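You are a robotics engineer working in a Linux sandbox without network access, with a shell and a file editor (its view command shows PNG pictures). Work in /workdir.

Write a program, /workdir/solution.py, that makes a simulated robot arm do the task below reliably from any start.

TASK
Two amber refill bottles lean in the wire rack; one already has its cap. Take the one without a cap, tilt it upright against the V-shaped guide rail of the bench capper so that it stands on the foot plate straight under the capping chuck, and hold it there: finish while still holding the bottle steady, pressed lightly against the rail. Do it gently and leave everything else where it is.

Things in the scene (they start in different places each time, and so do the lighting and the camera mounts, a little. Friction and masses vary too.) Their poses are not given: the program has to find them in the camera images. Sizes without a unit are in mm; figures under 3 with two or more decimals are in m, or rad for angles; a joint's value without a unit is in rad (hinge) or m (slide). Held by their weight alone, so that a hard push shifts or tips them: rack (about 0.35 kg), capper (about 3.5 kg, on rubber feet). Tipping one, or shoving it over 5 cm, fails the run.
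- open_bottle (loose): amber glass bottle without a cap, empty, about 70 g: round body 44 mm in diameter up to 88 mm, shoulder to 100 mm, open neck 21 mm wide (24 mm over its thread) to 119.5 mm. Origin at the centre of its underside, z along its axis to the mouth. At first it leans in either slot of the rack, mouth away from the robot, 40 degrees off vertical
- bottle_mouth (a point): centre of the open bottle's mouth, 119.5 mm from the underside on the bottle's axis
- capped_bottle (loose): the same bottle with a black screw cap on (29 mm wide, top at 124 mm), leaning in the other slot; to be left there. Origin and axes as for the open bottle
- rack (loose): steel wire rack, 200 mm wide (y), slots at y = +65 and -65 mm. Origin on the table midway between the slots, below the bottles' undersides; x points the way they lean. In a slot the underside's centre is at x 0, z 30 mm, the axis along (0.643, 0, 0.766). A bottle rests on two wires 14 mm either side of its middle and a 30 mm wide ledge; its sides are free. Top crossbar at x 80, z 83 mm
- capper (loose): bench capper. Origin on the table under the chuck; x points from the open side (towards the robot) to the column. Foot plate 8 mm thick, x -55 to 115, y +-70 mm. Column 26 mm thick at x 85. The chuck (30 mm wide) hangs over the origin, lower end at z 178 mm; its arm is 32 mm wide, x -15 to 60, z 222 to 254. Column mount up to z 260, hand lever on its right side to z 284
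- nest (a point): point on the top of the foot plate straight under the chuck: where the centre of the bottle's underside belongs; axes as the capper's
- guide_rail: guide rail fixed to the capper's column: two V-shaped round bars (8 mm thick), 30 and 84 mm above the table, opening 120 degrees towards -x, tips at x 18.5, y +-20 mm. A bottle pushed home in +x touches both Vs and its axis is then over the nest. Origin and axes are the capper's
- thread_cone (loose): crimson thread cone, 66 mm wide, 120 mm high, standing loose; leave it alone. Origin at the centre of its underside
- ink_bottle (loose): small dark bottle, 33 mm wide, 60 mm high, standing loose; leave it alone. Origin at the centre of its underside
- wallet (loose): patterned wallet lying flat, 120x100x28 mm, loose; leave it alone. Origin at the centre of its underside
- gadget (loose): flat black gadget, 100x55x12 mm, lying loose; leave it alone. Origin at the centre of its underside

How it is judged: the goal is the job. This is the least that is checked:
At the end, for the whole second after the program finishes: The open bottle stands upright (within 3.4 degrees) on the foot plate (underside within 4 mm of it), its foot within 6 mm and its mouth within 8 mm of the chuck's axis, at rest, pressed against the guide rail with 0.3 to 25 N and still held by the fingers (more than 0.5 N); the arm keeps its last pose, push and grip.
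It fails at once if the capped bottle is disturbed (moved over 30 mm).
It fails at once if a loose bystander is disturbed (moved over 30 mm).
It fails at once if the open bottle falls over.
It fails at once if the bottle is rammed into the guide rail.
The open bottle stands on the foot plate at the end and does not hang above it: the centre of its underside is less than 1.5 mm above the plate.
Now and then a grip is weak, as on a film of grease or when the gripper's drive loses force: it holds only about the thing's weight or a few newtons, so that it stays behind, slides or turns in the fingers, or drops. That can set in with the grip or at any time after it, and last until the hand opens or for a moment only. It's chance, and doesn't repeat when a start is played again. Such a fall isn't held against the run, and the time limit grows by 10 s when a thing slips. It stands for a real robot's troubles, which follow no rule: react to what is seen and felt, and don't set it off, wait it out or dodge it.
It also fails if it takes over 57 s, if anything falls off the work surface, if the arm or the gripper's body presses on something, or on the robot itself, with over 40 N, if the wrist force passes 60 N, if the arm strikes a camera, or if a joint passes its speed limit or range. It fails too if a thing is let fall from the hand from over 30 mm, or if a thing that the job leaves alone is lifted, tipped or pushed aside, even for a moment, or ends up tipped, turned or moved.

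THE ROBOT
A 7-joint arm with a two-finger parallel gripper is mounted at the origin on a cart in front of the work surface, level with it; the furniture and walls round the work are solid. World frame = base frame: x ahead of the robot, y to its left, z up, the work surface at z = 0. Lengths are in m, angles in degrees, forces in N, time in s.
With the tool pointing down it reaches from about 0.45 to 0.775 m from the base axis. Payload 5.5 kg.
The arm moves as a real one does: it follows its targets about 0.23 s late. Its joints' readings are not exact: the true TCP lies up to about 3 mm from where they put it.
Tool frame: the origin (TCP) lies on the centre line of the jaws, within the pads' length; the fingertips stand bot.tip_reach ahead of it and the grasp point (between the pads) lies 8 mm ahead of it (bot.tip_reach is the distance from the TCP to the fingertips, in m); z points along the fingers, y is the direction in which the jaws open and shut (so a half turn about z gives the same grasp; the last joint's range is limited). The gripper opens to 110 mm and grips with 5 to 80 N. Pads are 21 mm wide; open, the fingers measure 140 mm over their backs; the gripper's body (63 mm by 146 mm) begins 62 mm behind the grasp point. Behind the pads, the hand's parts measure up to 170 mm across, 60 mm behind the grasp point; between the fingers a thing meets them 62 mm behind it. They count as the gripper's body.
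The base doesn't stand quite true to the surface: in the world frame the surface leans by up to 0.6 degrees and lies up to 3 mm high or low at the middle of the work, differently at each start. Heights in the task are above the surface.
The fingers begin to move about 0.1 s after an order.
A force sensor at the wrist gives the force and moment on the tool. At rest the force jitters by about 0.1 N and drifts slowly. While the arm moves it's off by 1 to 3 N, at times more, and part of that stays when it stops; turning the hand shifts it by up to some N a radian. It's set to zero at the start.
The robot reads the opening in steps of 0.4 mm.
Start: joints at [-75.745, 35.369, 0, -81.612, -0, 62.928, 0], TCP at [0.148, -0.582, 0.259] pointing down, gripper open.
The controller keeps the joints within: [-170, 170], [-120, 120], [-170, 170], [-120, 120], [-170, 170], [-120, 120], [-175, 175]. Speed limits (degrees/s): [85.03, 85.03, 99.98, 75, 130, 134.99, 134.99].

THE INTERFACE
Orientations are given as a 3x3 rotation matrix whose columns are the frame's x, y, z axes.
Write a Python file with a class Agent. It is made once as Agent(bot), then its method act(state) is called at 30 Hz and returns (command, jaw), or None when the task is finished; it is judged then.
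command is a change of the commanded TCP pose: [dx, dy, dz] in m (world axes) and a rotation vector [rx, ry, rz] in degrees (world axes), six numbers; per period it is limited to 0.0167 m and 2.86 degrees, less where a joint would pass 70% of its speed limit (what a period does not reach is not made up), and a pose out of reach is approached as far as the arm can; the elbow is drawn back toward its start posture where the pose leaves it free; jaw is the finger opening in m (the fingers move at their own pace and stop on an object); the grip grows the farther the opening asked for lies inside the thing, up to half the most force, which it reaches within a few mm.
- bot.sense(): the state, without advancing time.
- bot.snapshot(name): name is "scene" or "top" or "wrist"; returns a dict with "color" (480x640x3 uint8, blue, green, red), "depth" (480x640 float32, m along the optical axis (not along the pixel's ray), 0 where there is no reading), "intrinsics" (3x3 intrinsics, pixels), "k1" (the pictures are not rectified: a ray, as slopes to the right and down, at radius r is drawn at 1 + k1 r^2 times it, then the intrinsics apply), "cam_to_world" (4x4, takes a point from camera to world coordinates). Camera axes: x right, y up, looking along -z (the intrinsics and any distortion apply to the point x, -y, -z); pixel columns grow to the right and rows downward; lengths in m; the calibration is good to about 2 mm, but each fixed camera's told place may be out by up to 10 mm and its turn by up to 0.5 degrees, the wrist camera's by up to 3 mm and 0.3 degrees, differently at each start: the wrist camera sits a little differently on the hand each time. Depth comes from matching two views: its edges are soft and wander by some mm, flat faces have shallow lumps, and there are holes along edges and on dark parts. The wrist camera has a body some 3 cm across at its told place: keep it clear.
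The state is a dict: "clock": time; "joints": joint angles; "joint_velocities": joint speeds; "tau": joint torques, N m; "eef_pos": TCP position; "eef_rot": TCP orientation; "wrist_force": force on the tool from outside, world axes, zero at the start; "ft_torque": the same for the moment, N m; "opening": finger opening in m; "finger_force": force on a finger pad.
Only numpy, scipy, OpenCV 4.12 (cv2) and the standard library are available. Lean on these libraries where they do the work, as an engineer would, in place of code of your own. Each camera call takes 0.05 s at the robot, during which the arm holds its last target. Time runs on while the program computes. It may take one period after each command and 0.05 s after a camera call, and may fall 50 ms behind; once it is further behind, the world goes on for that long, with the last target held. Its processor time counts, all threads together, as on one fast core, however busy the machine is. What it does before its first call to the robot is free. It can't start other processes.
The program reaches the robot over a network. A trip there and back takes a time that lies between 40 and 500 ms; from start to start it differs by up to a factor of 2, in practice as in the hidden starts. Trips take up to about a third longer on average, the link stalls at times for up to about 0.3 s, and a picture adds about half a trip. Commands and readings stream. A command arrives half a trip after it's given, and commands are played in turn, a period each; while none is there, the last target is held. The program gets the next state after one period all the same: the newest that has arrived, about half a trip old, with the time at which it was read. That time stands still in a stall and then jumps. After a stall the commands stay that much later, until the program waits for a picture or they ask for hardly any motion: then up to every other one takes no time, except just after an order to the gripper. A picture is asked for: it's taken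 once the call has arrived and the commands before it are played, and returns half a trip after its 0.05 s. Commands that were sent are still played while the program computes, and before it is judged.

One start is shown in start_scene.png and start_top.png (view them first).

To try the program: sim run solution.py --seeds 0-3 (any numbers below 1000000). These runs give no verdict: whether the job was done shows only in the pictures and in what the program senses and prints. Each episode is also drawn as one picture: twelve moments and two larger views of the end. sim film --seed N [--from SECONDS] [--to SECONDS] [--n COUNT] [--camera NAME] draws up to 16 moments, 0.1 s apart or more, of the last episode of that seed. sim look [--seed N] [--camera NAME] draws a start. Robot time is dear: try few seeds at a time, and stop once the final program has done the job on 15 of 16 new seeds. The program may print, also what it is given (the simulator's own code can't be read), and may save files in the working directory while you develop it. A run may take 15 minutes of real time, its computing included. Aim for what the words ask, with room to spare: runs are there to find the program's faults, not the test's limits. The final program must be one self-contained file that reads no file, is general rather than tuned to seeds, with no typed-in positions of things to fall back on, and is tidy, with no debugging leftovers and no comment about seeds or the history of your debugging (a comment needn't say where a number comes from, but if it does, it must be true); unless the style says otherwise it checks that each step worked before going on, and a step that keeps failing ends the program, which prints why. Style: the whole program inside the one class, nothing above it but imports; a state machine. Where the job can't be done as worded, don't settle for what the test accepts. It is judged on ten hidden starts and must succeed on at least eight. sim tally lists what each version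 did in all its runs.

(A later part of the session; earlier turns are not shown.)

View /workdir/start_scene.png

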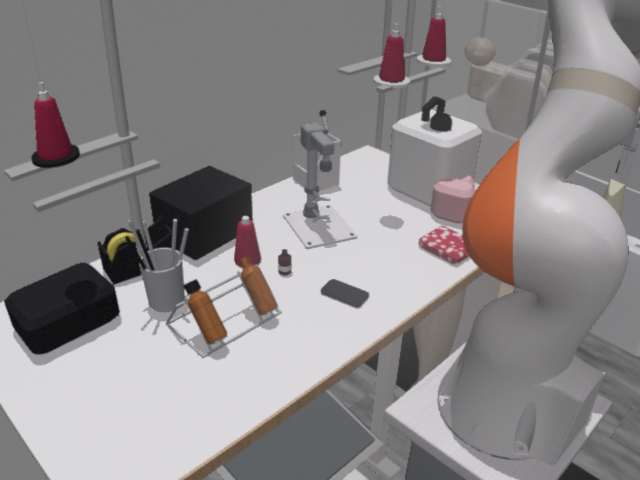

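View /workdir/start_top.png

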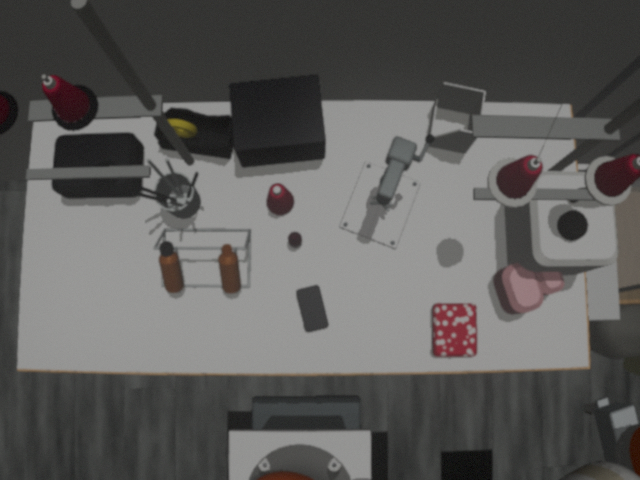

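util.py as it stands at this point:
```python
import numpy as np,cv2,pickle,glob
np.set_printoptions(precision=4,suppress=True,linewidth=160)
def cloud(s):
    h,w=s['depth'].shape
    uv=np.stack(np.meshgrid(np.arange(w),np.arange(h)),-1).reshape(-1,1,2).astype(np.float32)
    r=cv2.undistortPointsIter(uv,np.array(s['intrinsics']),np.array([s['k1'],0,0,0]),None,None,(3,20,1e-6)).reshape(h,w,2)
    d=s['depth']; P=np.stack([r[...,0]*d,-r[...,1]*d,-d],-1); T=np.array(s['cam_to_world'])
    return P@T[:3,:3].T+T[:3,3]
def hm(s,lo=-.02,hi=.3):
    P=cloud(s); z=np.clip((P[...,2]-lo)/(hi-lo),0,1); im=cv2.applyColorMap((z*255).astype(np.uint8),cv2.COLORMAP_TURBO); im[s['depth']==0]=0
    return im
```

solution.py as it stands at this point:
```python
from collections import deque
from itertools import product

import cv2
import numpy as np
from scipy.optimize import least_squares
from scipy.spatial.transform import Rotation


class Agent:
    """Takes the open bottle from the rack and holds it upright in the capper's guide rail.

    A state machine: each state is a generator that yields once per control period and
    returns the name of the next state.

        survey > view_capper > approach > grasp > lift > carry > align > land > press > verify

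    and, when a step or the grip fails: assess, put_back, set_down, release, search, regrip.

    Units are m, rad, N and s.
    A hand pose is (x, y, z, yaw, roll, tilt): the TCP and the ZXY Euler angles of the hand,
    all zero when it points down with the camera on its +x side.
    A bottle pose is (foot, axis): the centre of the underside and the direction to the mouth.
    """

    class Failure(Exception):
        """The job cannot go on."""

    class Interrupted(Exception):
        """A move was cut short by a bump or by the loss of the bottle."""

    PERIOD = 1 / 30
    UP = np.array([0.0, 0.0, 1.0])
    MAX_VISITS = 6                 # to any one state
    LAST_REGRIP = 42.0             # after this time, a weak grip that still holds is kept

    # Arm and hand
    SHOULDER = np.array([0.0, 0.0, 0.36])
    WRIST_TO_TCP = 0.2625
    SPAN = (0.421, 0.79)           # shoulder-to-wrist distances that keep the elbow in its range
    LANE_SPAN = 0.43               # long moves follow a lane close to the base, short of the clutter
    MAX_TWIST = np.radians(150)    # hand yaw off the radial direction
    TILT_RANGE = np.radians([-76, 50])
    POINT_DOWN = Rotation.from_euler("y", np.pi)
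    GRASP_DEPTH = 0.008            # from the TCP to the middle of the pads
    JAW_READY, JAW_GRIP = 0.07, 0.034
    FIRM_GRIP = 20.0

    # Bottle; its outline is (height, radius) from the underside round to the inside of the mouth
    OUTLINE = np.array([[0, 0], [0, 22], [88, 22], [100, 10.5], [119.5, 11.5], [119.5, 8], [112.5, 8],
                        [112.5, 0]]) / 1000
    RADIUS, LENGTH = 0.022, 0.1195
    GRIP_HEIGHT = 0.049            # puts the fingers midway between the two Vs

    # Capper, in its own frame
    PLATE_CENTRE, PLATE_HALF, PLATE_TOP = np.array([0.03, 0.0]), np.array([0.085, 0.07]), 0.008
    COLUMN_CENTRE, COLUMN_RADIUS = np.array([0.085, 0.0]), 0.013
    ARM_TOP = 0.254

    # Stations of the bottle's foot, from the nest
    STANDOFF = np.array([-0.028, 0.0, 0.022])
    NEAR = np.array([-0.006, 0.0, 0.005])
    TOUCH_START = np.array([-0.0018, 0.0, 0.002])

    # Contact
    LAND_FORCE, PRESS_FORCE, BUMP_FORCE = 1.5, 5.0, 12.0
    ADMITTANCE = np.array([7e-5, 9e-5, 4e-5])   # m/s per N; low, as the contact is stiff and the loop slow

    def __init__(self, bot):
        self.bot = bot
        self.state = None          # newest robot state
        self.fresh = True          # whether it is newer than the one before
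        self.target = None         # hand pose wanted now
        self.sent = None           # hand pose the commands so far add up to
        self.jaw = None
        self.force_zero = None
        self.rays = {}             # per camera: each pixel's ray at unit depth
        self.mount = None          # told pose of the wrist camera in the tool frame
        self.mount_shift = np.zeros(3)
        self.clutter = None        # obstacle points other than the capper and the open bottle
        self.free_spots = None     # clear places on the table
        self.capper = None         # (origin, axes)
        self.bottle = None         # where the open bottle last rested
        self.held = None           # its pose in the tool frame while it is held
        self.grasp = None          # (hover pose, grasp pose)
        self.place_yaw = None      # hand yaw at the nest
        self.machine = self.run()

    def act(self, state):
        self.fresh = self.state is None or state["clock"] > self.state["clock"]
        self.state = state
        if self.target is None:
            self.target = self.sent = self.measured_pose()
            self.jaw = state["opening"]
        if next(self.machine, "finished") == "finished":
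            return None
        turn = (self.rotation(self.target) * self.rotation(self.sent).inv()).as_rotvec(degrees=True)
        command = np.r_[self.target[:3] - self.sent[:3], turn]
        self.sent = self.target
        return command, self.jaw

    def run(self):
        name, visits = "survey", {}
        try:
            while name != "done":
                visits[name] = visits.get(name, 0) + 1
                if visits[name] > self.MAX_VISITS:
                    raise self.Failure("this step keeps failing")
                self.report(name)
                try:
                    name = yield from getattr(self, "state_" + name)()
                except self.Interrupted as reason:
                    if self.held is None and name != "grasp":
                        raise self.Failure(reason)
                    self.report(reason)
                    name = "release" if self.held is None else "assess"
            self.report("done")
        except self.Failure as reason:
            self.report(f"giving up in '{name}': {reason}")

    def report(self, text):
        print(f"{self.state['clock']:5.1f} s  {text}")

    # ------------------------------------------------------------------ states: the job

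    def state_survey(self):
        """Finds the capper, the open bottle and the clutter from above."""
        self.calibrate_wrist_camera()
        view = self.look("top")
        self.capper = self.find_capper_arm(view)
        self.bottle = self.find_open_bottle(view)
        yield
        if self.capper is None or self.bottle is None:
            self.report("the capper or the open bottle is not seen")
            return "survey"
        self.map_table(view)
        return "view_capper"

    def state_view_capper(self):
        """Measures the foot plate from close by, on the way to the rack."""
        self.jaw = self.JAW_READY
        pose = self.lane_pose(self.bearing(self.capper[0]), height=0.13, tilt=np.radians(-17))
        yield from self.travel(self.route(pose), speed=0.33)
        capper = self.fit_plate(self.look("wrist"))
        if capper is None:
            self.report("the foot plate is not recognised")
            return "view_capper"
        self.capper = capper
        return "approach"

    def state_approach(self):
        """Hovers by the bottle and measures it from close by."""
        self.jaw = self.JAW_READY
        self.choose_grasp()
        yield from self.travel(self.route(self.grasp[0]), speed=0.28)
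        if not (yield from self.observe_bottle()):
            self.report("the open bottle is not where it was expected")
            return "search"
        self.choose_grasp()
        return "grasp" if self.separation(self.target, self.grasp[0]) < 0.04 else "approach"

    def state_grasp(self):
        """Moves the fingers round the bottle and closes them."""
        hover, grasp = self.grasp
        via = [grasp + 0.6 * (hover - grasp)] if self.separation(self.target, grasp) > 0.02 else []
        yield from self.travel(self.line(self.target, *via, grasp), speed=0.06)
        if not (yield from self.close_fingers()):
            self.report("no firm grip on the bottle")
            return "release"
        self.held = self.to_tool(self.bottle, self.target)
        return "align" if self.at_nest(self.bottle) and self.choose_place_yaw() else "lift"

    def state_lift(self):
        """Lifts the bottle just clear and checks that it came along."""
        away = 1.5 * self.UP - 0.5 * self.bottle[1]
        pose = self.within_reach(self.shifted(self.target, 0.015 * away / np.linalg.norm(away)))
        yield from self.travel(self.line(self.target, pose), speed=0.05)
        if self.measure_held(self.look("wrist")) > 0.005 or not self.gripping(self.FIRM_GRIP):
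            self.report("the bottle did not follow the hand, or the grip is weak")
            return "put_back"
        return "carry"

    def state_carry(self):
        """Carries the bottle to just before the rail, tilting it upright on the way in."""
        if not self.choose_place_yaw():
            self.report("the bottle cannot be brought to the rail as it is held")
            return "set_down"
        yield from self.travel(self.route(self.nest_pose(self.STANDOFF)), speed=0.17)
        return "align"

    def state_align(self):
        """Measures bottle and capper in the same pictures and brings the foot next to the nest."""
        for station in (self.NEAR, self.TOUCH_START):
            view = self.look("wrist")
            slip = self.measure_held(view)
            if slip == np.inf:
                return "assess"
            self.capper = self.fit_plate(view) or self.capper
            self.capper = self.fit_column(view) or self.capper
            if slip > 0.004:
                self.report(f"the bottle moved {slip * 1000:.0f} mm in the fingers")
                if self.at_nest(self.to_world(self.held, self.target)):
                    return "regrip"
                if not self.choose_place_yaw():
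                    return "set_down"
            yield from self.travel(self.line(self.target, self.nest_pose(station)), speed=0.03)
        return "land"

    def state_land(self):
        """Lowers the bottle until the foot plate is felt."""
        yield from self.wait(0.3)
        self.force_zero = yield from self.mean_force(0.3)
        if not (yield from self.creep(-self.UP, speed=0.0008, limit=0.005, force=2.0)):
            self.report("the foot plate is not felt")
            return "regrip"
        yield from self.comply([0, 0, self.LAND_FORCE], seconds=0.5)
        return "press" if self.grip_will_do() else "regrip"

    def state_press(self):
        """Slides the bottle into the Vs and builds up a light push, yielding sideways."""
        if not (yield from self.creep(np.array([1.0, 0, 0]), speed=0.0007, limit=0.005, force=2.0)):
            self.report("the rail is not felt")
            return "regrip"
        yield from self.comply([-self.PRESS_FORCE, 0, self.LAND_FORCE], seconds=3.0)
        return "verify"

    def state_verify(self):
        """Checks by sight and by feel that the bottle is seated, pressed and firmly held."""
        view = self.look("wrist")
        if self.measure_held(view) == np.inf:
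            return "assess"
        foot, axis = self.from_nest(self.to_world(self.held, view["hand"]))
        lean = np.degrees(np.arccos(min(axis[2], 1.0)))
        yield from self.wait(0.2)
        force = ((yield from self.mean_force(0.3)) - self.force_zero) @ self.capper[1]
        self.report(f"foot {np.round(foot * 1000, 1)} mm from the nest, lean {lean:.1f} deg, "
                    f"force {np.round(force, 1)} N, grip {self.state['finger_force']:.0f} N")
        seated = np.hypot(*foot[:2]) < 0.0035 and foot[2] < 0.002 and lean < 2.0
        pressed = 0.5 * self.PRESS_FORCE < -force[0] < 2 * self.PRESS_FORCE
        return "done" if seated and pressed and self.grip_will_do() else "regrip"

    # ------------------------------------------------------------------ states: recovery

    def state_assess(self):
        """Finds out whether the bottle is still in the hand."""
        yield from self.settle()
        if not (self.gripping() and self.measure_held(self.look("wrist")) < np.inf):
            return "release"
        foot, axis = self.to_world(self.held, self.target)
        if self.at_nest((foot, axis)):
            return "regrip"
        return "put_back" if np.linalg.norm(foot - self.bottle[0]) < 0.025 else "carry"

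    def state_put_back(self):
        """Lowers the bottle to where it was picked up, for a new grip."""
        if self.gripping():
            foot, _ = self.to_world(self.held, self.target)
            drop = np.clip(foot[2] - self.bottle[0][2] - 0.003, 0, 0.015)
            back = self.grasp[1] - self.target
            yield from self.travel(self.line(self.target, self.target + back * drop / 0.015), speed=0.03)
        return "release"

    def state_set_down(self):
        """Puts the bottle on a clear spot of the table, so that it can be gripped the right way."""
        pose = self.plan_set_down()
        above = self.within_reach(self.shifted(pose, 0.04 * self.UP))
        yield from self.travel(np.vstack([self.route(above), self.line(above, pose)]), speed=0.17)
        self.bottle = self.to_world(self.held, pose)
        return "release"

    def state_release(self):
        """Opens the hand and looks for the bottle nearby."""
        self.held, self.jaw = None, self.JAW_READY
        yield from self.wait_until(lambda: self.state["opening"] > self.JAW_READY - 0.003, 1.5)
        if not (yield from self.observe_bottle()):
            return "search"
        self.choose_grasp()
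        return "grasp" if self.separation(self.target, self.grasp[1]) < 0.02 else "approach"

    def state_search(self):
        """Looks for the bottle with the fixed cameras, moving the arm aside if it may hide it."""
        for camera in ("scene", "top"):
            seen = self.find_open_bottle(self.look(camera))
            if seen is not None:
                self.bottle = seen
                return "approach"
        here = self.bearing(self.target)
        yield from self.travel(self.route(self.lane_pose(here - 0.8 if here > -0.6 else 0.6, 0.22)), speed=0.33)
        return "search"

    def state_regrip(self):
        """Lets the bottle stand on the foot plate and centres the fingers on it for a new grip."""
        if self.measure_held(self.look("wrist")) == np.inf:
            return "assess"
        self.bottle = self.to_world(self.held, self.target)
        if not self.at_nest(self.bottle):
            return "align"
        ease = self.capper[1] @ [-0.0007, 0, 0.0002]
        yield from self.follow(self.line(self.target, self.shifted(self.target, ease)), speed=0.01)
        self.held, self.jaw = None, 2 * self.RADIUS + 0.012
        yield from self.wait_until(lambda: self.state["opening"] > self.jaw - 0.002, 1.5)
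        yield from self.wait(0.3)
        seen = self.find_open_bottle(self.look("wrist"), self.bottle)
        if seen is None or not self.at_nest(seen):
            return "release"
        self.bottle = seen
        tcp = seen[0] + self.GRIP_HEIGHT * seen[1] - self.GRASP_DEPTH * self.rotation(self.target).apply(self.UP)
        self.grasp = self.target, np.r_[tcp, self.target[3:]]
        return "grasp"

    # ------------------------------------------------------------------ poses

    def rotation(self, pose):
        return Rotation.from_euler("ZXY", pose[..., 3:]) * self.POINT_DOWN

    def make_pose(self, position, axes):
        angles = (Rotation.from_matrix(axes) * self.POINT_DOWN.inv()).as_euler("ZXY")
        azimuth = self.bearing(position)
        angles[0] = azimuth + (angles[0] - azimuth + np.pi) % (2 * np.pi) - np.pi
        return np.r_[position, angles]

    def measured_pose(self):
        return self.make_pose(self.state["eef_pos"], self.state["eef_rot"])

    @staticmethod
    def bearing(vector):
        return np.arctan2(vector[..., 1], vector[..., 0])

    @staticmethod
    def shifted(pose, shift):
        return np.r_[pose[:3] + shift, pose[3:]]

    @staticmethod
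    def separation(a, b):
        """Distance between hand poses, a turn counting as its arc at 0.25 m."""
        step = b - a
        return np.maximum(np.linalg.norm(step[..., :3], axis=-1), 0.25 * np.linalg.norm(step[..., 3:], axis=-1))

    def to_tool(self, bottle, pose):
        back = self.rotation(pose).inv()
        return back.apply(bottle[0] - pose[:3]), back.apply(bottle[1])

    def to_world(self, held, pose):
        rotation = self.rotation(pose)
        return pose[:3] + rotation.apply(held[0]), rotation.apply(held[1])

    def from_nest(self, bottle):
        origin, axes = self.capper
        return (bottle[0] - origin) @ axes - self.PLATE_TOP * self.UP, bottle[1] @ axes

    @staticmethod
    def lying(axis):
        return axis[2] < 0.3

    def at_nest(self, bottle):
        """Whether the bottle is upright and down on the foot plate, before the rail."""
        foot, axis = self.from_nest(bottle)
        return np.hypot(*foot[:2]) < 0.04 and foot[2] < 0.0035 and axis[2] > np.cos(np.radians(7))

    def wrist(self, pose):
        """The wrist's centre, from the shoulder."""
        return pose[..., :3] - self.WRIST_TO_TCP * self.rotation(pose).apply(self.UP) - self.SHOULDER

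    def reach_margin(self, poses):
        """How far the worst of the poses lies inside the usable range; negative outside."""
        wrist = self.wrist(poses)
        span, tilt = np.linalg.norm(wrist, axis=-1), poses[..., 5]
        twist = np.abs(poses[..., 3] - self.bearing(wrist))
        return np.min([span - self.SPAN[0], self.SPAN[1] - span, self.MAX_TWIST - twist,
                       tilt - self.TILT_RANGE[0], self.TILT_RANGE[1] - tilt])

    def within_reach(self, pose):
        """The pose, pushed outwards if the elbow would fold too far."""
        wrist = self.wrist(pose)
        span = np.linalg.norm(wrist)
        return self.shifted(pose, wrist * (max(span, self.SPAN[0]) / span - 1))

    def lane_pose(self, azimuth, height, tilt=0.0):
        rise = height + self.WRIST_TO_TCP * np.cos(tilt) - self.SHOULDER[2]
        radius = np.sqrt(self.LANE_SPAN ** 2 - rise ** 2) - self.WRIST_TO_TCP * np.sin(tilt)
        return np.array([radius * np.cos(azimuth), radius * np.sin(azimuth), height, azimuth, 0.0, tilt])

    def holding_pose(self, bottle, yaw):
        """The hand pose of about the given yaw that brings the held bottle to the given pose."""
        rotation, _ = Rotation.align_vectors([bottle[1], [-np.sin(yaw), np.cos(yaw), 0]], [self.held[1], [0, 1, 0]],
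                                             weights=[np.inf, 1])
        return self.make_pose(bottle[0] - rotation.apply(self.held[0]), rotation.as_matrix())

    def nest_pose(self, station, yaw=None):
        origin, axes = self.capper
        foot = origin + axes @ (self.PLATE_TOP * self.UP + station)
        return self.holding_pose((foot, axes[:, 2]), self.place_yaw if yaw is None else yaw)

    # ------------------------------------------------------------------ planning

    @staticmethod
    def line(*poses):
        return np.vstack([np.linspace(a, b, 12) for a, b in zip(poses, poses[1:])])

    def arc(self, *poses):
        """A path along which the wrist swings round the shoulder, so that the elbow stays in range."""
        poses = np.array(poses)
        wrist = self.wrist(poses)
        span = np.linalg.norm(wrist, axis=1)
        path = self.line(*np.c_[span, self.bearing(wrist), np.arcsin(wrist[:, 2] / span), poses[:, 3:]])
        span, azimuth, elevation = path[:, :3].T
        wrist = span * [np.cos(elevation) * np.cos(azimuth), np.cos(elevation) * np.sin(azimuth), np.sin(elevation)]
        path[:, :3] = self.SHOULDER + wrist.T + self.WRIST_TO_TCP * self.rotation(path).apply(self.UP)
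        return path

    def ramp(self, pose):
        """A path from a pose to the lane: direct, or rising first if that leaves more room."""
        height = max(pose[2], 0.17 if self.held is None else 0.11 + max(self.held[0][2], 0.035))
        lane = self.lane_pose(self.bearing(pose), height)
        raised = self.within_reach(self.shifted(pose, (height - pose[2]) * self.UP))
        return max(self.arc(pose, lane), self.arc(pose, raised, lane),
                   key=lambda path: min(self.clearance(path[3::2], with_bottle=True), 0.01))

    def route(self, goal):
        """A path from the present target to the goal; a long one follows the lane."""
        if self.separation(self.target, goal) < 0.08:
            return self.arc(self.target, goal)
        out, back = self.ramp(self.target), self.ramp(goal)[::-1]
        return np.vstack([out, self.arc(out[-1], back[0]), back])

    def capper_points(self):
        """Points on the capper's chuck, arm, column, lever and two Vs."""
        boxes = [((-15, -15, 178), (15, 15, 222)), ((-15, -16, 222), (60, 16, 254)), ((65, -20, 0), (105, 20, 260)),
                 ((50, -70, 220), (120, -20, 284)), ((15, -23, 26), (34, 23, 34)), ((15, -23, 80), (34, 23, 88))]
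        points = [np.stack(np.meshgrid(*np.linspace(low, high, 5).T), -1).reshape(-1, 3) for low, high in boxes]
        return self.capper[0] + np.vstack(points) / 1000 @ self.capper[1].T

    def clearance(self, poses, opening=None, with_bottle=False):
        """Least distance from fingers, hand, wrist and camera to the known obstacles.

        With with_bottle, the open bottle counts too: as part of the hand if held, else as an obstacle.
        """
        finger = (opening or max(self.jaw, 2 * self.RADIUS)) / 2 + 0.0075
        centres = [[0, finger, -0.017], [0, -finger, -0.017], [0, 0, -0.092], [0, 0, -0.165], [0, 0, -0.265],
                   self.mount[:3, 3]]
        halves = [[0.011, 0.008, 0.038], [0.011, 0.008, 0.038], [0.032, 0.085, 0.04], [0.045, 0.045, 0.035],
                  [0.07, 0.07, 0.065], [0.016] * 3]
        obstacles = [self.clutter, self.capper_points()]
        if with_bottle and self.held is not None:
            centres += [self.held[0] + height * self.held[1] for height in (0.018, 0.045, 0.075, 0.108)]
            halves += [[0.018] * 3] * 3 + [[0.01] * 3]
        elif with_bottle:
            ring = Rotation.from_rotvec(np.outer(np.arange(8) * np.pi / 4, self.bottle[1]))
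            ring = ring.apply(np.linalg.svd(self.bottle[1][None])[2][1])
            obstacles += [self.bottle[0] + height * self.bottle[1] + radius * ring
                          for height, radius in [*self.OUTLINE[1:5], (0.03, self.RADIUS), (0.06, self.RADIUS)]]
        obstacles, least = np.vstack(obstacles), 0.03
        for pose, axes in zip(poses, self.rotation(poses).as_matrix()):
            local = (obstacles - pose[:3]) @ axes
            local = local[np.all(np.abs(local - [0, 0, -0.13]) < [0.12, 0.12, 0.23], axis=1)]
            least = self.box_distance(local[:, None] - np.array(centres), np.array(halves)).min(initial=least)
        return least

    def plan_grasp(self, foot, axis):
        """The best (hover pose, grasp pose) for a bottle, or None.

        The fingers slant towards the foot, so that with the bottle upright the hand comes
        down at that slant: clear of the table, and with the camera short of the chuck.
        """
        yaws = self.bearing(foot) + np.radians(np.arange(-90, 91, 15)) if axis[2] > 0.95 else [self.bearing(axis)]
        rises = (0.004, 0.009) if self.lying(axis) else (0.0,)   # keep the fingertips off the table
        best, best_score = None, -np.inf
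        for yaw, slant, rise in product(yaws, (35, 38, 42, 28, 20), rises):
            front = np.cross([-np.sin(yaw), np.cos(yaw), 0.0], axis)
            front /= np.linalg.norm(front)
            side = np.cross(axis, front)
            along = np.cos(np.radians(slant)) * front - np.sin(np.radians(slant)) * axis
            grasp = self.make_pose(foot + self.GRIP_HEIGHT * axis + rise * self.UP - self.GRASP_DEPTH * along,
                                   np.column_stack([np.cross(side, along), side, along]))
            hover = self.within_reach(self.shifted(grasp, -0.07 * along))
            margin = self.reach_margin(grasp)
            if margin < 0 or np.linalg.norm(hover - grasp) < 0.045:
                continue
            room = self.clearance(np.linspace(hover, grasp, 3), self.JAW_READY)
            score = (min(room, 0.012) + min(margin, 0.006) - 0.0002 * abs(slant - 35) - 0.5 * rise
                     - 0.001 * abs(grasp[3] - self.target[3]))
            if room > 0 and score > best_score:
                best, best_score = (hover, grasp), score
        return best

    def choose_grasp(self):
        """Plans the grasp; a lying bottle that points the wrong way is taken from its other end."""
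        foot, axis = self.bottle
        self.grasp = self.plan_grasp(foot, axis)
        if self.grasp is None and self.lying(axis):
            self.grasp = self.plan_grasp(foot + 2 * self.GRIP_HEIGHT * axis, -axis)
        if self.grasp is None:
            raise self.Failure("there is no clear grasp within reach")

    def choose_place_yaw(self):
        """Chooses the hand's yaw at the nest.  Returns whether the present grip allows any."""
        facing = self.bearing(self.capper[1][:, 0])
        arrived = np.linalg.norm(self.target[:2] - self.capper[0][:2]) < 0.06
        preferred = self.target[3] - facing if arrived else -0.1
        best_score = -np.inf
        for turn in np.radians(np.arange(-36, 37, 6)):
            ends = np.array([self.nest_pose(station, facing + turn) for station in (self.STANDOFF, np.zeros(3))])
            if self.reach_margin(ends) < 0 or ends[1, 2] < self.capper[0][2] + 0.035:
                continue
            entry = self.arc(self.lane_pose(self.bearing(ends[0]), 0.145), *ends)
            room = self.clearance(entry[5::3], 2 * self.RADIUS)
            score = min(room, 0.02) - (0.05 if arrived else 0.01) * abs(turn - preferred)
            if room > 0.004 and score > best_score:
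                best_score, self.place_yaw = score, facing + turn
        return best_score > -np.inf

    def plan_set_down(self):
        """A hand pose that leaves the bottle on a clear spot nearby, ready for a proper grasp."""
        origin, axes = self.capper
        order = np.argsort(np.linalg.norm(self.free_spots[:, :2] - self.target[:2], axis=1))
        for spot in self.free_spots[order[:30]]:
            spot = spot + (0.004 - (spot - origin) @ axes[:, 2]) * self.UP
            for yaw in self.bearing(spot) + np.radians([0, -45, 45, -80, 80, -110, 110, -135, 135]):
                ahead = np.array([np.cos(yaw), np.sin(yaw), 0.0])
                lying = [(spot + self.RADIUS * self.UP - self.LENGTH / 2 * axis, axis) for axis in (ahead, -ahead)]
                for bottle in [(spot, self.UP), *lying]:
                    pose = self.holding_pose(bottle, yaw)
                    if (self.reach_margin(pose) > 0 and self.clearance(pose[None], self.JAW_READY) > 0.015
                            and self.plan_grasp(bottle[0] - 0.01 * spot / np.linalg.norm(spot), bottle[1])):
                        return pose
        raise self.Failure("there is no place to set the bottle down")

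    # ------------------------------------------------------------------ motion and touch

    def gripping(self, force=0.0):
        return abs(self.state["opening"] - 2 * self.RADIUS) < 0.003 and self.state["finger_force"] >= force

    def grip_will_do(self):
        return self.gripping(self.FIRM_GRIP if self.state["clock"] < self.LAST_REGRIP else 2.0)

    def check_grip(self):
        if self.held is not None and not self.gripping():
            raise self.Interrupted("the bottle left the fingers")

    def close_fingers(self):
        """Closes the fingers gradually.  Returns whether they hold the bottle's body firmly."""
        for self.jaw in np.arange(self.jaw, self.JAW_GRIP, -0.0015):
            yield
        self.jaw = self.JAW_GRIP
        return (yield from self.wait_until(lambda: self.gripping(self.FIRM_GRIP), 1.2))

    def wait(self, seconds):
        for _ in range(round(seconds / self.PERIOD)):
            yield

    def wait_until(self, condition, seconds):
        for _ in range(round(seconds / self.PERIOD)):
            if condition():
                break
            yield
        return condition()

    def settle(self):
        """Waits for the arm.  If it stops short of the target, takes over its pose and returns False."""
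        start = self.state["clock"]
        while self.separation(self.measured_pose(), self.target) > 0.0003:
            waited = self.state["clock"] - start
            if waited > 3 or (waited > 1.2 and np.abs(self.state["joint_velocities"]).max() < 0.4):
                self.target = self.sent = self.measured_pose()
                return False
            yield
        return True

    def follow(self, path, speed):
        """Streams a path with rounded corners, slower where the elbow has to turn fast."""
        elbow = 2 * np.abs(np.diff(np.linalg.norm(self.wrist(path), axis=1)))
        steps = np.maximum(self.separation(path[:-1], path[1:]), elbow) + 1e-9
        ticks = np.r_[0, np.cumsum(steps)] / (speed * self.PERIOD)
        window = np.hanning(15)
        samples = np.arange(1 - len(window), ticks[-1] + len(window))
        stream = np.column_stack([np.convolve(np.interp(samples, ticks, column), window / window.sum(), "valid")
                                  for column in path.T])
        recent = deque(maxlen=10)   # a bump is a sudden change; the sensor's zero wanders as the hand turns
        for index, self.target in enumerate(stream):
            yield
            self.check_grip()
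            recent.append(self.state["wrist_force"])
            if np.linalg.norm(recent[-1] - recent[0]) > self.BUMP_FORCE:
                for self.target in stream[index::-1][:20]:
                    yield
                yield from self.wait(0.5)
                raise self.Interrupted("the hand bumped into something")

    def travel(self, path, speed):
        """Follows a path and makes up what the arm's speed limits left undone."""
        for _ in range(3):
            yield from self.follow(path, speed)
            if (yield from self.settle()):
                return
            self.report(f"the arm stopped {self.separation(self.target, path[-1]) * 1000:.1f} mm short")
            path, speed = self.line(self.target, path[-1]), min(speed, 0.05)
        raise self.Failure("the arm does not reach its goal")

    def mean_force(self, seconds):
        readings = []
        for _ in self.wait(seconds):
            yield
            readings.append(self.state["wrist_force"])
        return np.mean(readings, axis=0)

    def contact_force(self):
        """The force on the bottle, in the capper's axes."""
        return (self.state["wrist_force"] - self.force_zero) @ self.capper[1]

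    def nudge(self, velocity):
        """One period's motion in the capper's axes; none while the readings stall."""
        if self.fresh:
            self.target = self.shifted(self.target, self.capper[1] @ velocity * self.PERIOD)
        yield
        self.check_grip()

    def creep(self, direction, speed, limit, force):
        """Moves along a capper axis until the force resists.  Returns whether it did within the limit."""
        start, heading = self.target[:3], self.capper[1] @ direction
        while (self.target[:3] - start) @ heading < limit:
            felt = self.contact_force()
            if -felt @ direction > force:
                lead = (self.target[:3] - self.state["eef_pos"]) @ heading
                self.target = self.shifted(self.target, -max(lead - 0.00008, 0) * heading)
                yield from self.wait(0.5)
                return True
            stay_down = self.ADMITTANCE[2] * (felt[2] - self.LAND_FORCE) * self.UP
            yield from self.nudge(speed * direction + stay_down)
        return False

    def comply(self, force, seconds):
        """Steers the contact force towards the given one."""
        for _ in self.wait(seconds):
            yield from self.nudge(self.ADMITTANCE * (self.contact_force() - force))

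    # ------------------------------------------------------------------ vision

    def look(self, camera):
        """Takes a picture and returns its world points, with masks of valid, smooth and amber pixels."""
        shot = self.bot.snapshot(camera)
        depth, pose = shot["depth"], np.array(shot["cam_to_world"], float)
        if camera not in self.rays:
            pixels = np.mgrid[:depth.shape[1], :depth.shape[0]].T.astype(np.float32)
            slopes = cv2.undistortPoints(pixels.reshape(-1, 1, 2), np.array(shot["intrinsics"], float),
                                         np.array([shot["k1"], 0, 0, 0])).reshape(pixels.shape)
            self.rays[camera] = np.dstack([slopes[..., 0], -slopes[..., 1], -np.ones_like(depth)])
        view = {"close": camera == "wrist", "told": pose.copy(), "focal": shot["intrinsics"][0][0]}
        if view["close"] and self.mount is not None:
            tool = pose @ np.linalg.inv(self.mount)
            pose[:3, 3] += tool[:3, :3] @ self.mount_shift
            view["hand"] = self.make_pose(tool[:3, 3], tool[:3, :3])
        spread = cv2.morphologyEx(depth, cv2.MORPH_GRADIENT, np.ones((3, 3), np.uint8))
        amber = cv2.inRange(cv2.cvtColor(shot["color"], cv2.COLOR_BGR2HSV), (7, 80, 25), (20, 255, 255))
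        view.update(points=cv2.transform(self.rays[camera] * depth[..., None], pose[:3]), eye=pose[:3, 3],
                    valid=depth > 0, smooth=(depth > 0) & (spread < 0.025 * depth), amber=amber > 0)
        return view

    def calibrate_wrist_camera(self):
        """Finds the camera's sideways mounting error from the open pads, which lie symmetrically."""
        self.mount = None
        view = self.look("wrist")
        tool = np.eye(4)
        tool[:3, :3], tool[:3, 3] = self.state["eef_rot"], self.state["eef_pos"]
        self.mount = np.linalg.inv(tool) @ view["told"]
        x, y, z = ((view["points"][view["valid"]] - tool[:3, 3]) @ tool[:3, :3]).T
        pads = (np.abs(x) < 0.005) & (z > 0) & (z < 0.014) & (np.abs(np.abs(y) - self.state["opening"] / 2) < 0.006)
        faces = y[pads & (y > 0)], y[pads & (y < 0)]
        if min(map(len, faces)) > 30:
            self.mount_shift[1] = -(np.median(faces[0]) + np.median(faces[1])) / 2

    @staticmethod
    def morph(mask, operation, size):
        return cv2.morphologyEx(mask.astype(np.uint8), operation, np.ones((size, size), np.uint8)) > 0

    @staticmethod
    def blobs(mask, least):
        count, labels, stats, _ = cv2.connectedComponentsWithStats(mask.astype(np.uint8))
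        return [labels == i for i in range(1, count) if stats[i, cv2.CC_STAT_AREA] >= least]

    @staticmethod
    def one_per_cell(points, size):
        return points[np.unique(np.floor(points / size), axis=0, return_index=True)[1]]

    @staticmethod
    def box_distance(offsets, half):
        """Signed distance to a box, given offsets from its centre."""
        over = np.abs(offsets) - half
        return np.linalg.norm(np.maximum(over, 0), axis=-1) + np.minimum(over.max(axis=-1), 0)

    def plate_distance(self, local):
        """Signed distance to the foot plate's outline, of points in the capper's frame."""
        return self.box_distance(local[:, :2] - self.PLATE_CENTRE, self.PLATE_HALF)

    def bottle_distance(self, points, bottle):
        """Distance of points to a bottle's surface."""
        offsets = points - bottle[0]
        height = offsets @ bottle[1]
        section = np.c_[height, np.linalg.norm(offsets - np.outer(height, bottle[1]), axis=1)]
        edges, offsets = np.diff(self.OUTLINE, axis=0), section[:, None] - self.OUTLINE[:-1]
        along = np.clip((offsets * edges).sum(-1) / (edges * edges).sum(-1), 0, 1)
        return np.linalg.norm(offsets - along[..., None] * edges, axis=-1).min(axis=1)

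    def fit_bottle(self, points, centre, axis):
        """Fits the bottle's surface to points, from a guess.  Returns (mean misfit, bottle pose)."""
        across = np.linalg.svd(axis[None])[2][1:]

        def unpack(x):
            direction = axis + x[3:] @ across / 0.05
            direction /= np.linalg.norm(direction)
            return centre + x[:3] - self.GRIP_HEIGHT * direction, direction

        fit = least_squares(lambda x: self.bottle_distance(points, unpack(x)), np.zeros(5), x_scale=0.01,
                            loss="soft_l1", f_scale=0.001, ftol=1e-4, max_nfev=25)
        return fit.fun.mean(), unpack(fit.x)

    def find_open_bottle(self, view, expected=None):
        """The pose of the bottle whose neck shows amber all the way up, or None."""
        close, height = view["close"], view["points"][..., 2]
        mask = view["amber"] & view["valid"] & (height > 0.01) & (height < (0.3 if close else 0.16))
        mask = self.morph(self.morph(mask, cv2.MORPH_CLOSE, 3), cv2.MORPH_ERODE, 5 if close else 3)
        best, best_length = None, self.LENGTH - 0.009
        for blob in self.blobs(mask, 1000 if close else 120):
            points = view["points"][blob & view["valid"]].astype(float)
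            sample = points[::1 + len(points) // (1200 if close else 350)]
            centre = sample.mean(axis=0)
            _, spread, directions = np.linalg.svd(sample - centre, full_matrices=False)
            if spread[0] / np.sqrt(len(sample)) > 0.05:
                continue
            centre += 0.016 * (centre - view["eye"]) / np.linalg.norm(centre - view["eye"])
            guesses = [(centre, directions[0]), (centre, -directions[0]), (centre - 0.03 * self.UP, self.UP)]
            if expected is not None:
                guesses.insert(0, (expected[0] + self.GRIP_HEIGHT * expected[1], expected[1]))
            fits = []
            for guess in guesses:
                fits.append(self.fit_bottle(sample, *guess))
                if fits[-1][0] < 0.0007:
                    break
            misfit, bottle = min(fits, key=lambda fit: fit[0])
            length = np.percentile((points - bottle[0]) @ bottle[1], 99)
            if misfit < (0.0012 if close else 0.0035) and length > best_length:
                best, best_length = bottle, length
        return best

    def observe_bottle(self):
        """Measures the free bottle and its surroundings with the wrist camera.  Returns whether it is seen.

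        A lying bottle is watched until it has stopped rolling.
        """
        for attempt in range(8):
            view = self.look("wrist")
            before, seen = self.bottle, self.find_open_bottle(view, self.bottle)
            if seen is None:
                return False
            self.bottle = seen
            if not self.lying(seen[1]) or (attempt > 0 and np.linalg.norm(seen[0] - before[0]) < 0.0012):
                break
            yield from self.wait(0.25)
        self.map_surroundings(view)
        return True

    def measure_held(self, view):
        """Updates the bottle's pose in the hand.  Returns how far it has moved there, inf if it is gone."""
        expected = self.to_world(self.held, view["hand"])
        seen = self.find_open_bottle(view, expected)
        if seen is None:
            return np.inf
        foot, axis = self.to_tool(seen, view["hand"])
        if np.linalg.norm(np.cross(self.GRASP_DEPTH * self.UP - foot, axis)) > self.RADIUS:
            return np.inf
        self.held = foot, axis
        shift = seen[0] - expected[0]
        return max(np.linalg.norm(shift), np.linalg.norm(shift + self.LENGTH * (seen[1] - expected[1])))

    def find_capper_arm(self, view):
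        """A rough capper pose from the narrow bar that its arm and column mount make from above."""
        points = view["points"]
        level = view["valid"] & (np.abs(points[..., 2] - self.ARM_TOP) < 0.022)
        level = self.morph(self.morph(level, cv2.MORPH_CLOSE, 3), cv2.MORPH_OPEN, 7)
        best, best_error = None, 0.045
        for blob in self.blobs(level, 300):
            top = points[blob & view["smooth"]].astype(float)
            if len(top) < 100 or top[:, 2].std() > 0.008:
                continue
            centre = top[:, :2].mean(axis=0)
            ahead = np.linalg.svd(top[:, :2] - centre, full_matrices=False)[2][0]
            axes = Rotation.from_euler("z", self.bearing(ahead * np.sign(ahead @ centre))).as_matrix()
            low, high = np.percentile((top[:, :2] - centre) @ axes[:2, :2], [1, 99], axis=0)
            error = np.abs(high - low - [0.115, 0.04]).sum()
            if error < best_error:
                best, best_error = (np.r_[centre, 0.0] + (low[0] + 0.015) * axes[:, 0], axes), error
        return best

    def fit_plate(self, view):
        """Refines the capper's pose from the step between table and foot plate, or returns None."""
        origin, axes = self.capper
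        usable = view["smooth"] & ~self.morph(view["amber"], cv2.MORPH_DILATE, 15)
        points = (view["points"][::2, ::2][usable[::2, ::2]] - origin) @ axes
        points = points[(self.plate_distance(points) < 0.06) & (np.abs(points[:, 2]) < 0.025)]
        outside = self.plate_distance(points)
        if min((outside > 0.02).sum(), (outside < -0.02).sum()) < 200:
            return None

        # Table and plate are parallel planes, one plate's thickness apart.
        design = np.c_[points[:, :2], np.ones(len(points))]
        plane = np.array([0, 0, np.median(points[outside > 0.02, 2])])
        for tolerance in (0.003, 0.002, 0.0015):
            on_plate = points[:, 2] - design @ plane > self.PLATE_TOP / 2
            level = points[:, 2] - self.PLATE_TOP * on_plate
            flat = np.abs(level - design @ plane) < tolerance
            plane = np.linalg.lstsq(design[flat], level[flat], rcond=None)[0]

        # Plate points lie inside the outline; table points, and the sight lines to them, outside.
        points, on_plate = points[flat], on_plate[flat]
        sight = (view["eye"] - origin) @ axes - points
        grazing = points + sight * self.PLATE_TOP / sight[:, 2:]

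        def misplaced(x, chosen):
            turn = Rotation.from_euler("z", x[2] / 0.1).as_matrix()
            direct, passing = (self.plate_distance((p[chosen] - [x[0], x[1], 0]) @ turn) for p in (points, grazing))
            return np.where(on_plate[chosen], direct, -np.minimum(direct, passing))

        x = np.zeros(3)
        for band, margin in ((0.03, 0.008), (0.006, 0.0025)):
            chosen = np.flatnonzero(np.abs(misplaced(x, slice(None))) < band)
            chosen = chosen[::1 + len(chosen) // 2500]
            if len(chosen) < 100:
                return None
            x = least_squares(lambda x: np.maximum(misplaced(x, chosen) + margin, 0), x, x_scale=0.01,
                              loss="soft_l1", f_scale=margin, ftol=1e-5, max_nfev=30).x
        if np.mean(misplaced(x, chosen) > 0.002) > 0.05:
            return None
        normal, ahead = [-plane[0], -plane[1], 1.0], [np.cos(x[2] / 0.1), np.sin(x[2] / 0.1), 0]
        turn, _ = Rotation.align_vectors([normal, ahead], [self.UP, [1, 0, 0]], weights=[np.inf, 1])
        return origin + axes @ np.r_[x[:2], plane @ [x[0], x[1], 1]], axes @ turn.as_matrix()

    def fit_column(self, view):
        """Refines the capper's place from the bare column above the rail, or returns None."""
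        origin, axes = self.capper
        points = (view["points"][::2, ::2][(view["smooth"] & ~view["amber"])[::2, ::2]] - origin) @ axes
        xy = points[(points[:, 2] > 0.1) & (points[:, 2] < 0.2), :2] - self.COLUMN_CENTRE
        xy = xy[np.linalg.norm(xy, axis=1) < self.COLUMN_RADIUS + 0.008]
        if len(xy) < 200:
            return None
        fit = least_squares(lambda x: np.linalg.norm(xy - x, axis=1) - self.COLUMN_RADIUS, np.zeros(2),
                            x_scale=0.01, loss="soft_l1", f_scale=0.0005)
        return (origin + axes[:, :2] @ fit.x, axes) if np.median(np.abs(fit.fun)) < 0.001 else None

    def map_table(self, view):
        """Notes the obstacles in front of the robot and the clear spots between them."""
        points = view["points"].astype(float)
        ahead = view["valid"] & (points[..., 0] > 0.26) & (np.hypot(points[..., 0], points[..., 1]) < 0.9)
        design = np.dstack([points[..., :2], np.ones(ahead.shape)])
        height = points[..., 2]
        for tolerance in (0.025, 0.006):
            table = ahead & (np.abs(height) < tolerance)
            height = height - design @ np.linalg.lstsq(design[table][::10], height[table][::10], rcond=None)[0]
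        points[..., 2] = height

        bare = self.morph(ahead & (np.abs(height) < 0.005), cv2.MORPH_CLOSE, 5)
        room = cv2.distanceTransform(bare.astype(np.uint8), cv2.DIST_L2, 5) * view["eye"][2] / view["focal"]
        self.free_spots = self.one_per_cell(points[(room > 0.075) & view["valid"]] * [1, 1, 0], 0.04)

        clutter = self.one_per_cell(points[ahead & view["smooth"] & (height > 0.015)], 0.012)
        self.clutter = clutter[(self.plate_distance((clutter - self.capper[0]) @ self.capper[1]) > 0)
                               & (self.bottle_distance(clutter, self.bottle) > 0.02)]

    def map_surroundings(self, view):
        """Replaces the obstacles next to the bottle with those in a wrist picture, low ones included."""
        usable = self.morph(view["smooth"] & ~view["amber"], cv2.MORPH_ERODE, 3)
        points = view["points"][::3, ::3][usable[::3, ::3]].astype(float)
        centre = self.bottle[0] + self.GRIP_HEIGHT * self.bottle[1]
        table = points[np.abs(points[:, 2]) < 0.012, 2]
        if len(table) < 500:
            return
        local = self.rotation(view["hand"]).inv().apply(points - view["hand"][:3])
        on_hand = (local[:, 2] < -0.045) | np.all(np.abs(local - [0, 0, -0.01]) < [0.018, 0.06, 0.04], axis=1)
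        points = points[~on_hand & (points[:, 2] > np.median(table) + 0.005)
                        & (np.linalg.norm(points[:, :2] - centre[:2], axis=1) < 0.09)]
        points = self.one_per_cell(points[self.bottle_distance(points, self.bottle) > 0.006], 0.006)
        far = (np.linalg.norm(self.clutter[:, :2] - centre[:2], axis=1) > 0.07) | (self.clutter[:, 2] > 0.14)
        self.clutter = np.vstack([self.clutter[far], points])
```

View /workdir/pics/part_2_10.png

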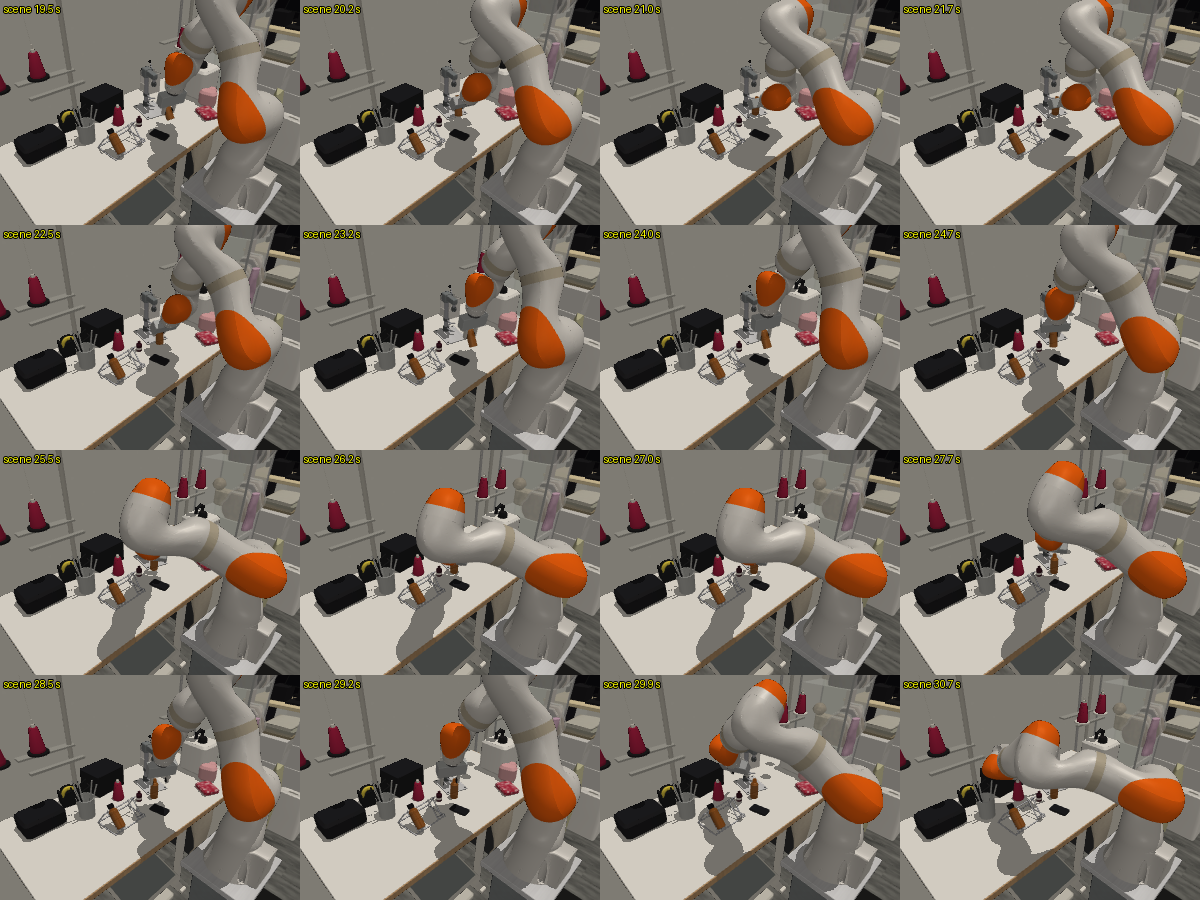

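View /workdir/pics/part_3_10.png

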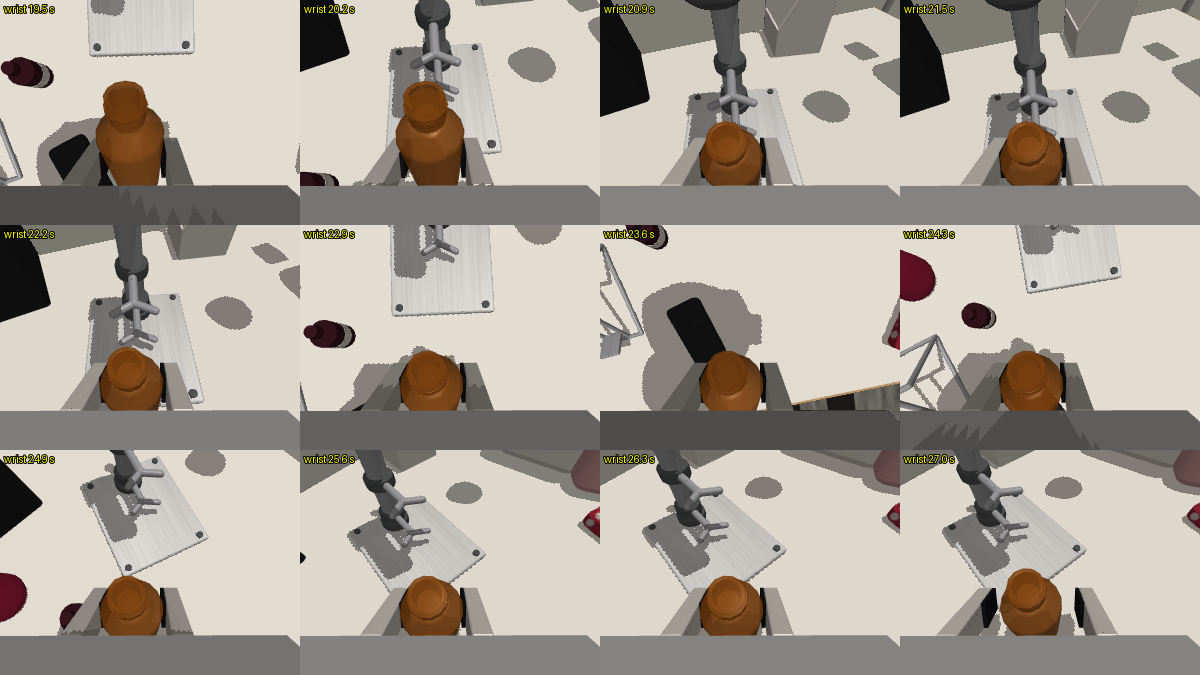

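```bash
cd /workdir; python3 - <<'E'
s=open('solution.py').read()
def rep(a,b):
    global s
    assert s.count(a)==1,a
    s=s.replace(a,b)
def between(a,b,new):
    global s
    i=s.index(a); j=s.index(b,i); s=s[:i]+new+s[j:]
rep("assess, put_back, set_down, release, search, regrip.","assess, put_back, lay_down, release, search, regrip.")
rep("    TOUCH_START = np.array([-0.0018, 0.0, 0.002])\n","""    TOUCH_START = np.array([-0.0018, 0.0, 0.002])
    SEATED = np.zeros(3)
    PARKED = np.array([-0.028, 0.0, 0.0015])    # on the plate but clear of the rail, for a new grip
""")
rep("    FIRM_GRIP = 20.0\n","    FIRM_GRIP = 20.0\n    SLANTS = np.radians([35, 38, 42, 28, 20])   # of the fingers towards the bottle's foot, best first\n")
rep('''return "align" if self.at_nest(self.bottle) and self.choose_place_yaw() else "lift"''','''return "align" if self.on_plate(self.bottle) else "lift"''')
rep('''        if not self.choose_place_yaw():
            self.report("the bottle cannot be brought to the rail as it is held")
            return "set_down"
''','''        if not (self.choose_place_yaw(self.SEATED) or self.choose_place_yaw(self.PARKED)):
            self.report("the bottle cannot be stood on the foot plate as it is held")
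            return "lay_down"
''')
between("            if slip > 0.004:","            yield from self.travel(self.line(self.target, self.nest_pose(station))",'''            if slip > 0.004:
                self.report(f"the bottle moved {slip * 1000:.0f} mm in the fingers")
                return "regrip"
            if not self.choose_place_yaw(self.SEATED):
                self.report("the bottle cannot be brought to the rail as it is held")
                return "regrip"
''')
between("    def state_set_down","    def state_release",'''    def state_lay_down(self):
        """Lays the bottle on a clear spot of the table, pointing so that it can be gripped properly."""
        pose = self.plan_lay_down()
        above = self.within_reach(self.shifted(pose, 0.03 * self.UP))
        yield from self.travel(self.route(above), speed=0.22)
        yield from self.travel(self.line(above, pose), speed=0.05)
        self.bottle = self.to_world(self.held, pose)
        return "release"

''')
between("    def state_search","    # ------------------------------------------------------------------ poses",'''    def state_search(self):
        """Looks for the bottle with every camera; failing that, moves the hand up, or else aside."""
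        for camera in ("scene", "top", "wrist"):
            seen = self.find_open_bottle(self.look(camera))
            if seen is not None:
                self.bottle = seen
                return "approach"
        azimuth = self.bearing(self.target)
        if self.target[2] > 0.2:
            azimuth = azimuth - 0.7 if azimuth > -0.6 else 0.5
        yield from self.travel(self.route(self.lane_pose(azimuth, 0.21)), speed=0.33)
        return "search"

    def state_regrip(self):
        """Lets the bottle stand on the foot plate and centres the fingers on it for a new grip."""
        if self.measure_held(self.look("wrist")) == np.inf:
            return "assess"
        if self.on_plate(self.to_world(self.held, self.target)):
            eased = self.shifted(self.target, self.capper[1] @ [-0.0007, 0, 0.0002])
            yield from self.follow(self.line(self.target, eased), speed=0.01)
        elif self.choose_place_yaw(self.PARKED):
            yield from self.travel(self.arc(self.target, self.nest_pose(self.PARKED)), speed=0.04)
        else:
            return "lay_down"
        self.bottle = self.to_world(self.held, self.target)
        self.held, self.jaw = None, 2 * self.RADIUS + 0.014
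        yield from self.wait_until(lambda: self.state["opening"] > self.jaw - 0.002, 1.5)
        yield from self.wait(0.3)
        seen = self.find_open_bottle(self.look("wrist"), self.bottle)
        if seen is not None and self.on_plate(seen):
            self.bottle = seen
            for slant in self.SLANTS[:3]:
                pose = self.grasp_pose(seen, self.target[3], slant)
                if self.reach_margin(pose) > 0:
                    self.grasp = self.target, pose
                    return "grasp"
        return "release"

''')
s=s.replace("at_nest","on_plate")
rep('''        if self.on_plate((foot, axis)):
            return "regrip"''','''        if self.on_plate((foot, axis)):
            return "regrip"''')
rep('''    def holding_pose(self''','''    def grasp_pose(self, bottle, yaw, slant):
        """The hand pose of about the given yaw that has the bottle between the pads.

        The fingers slant towards the foot, so that with the bottle upright the hand comes
        down at that slant: clear of the table, and with the camera short of the chuck.
        """
        foot, axis = bottle
        front = np.cross([-np.sin(yaw), np.cos(yaw), 0.0], axis)
        front /= np.linalg.norm(front)
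        side, along = np.cross(axis, front), np.cos(slant) * front - np.sin(slant) * axis
        return self.make_pose(foot + self.GRIP_HEIGHT * axis - self.GRASP_DEPTH * along,
                              np.column_stack([np.cross(side, along), side, along]))

    def holding_pose(self''')
between("    def plan_grasp","    def choose_grasp",'''    def plan_grasp(self, foot, axis):
        """The best (hover pose, grasp pose) for a leaning, lying or standing bottle, or None."""
        yaws = self.bearing(foot) + np.radians(np.arange(-70, 71, 10)) if axis[2] > 0.95 else [self.bearing(axis)]
        rises = (0.004, 0.009) if self.lying(axis) else (0.0,)   # keep the fingertips off the table
        best, best_score = None, -np.inf
        for yaw, slant, rise in product(yaws, self.SLANTS, rises):
            grasp = self.grasp_pose((foot + rise * self.UP, axis), yaw, slant)
            hover = self.within_reach(self.shifted(grasp, -0.07 * self.rotation(grasp).apply(self.UP)))
            margin = self.reach_margin(grasp)
            if margin < 0 or np.linalg.norm(hover - grasp) < 0.035:
                continue
            room = self.clearance(np.linspace(hover, grasp, 3), self.JAW_READY)
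            score = (min(room, 0.012) + min(margin, 0.006) - 0.012 * abs(slant - self.SLANTS[0]) - 0.5 * rise
                     - 0.015 * abs(grasp[3] - self.bearing(foot)) - 0.005 * abs(grasp[3] - self.target[3]))
            if room > 0 and score > best_score:
                best, best_score = (hover, grasp), score
        return best

''')
rep('''    def choose_place_yaw(self):
        """Chooses the hand's yaw at the nest.  Returns whether the present grip allows any."""''','''    def choose_place_yaw(self, station):
        """Chooses the hand's yaw for going to a station.  Returns whether the present grip allows any."""''')
rep("self.nest_pose(station, facing + turn) for station in (self.STANDOFF, np.zeros(3))","self.nest_pose(end, facing + turn) for end in (self.STANDOFF, station)")
between("    def plan_set_down","    # ------------------------------------------------------------------ motion",'''    def plan_lay_down(self):
        """A hand pose that leaves the bottle lying on a clear spot nearby, ready for a proper grasp."""
        origin, axes = self.capper
        order = np.argsort(np.linalg.norm(self.free_spots[:, :2] - self.target[:2], axis=1))
        for spot in self.free_spots[order[:30]]:
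            centre = spot + (self.RADIUS + 0.004 - (spot - origin) @ axes[:, 2]) * self.UP
            for twist, sense in product(np.radians([0, -45, 45, -80, 80, -110, 110, -135, 135]), (1, -1)):
                yaw = self.bearing(spot) + twist
                axis = sense * np.array([np.cos(yaw), np.sin(yaw), 0.0])
                foot = centre - self.LENGTH / 2 * axis
                pose = self.holding_pose((foot, axis), yaw)
                if (self.reach_margin(pose) > 0 and self.clearance(pose[None], self.JAW_READY) > 0.015
                        and self.plan_grasp(foot - 0.015 * spot / np.linalg.norm(spot), axis)):
                    return pose
        raise self.Failure("there is no place to lay the bottle down")

''')
between('        """Streams a path','        window = np.hanning','''        """Streams a path with rounded corners, slower where a joint would have to turn fast."""
        wrist = self.wrist(path)
        sideways = np.sin(path[:, 5]) * np.sin(path[:, 3] - self.bearing(wrist))
        seconds = np.max([self.separation(path[:-1], path[1:]) / speed,
                          np.abs(np.diff(np.linalg.norm(wrist, axis=1))) / 0.17,   # folds the elbow
                          np.abs(np.diff(sideways)) / 0.35,                        # swings the elbow
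                          np.abs(np.diff(path[:, 5])) / 0.85], axis=0)             # bends the wrist
        ticks = np.r_[0, np.cumsum(seconds + 1e-9)] / self.PERIOD
''')
rep("[0.07, 0.07, 0.065], [0.016] * 3]","[0.08, 0.08, 0.075], [0.016] * 3]")
rep("< [0.12, 0.12, 0.23]","< [0.12, 0.12, 0.24]")
rep('''points[ahead & view["smooth"] & (height > 0.015)]''','''points[ahead & (height > 0.015)]''')
open('solution.py','w').write(s)
E
cat > off2.py <<'E'
from util import *
from solution import Agent
import time,sys
for f in sys.argv[1:]:
    d=pickle.load(open(f,'rb')); S=d['shots']
    class B:
        def snapshot(s,n): return S[s.k][2]
    b=B(); a=Agent(b); b.k=0; a.state=d['log'][0][0]; a.target=a.measured_pose(); a.jaw=.07
    t=time.time(); a.calibrate_wrist_camera(); b.k=1;v=a.look('top'); a.capper=a.find_capper_arm(v); a.bottle=a.find_open_bottle(v); a.map_table(v)
    b.k=2; a.capper=a.fit_plate(a.look('wrist')); a.choose_grasp(); r0=a.clearance(np.linspace(*a.grasp,3),.07)
    b.k=3; list(a.observe_bottle()); a.choose_grasp(); a.held=a.to_tool(a.bottle,a.grasp[1]); a.target=a.grasp[1]
    ok=a.choose_place_yaw(a.SEATED); P=a.route(a.nest_pose(a.STANDOFF))
    print(f[-9:],len(a.clutter),'room',round(r0,4),round(a.clearance(np.linspace(*a.grasp,3),.07),4),'slant',np.degrees(np.arcsin(-a.held[1][2])).round(),'nest r',np.hypot(*a.capper[0][:2]).round(3),'turn',np.degrees(a.place_yaw-a.bearing(a.capper[1][:,0])).round(),len(P),'path room',[round(a.clearance(P[i:j],.044,True),4) for i,j in((3,12),(12,24),(24,99))],round(a.reach_margin(P),4))
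E
python3 off2.py d/r17992169* d/r17992174* d/r1799217644*
```

```text
02.25.pkl 5496 room 0.0238 0.03 slant 35.0 nest r 0.649 turn 0.0 36 path room [np.float64(0.0233), np.float64(0.03), np.float64(0.0179)] 0.0016
08.44.pkl 5580 room 0.0204 0.03 slant 35.0 nest r 0.629 turn -24.0 36 path room [np.float64(0.0262), np.float64(0.03), np.float64(0.013)] 0.009
17.89.pkl 5620 room 0.0142 0.0288 slant 35.0 nest r 0.666 turn 0.0 36 path room [np.float64(0.03), np.float64(0.03), np.float64(0.0146)] 0.009
48.84.pkl 5553 room 0.0164 0.03 slant 35.0 nest r 0.666 turn 0.0 36 path room [np.float64(0.0266), np.float64(0.03), np.float64(0.0179)] 0.009
49.52.pkl 5635 room 0.0284 0.03 slant 35.0 nest r 0.674 turn 0.0 36 path room [np.float64(0.03), np.float64(0.03), np.float64(0.0179)] 0.009
44.24.pkl 5625 room 0.0223 0.03 slant 35.0 nest r 0.653 turn 0.0 36 path room [np.float64(0.03), np.float64(0.03), np.float64(0.0179)] 0.009
```

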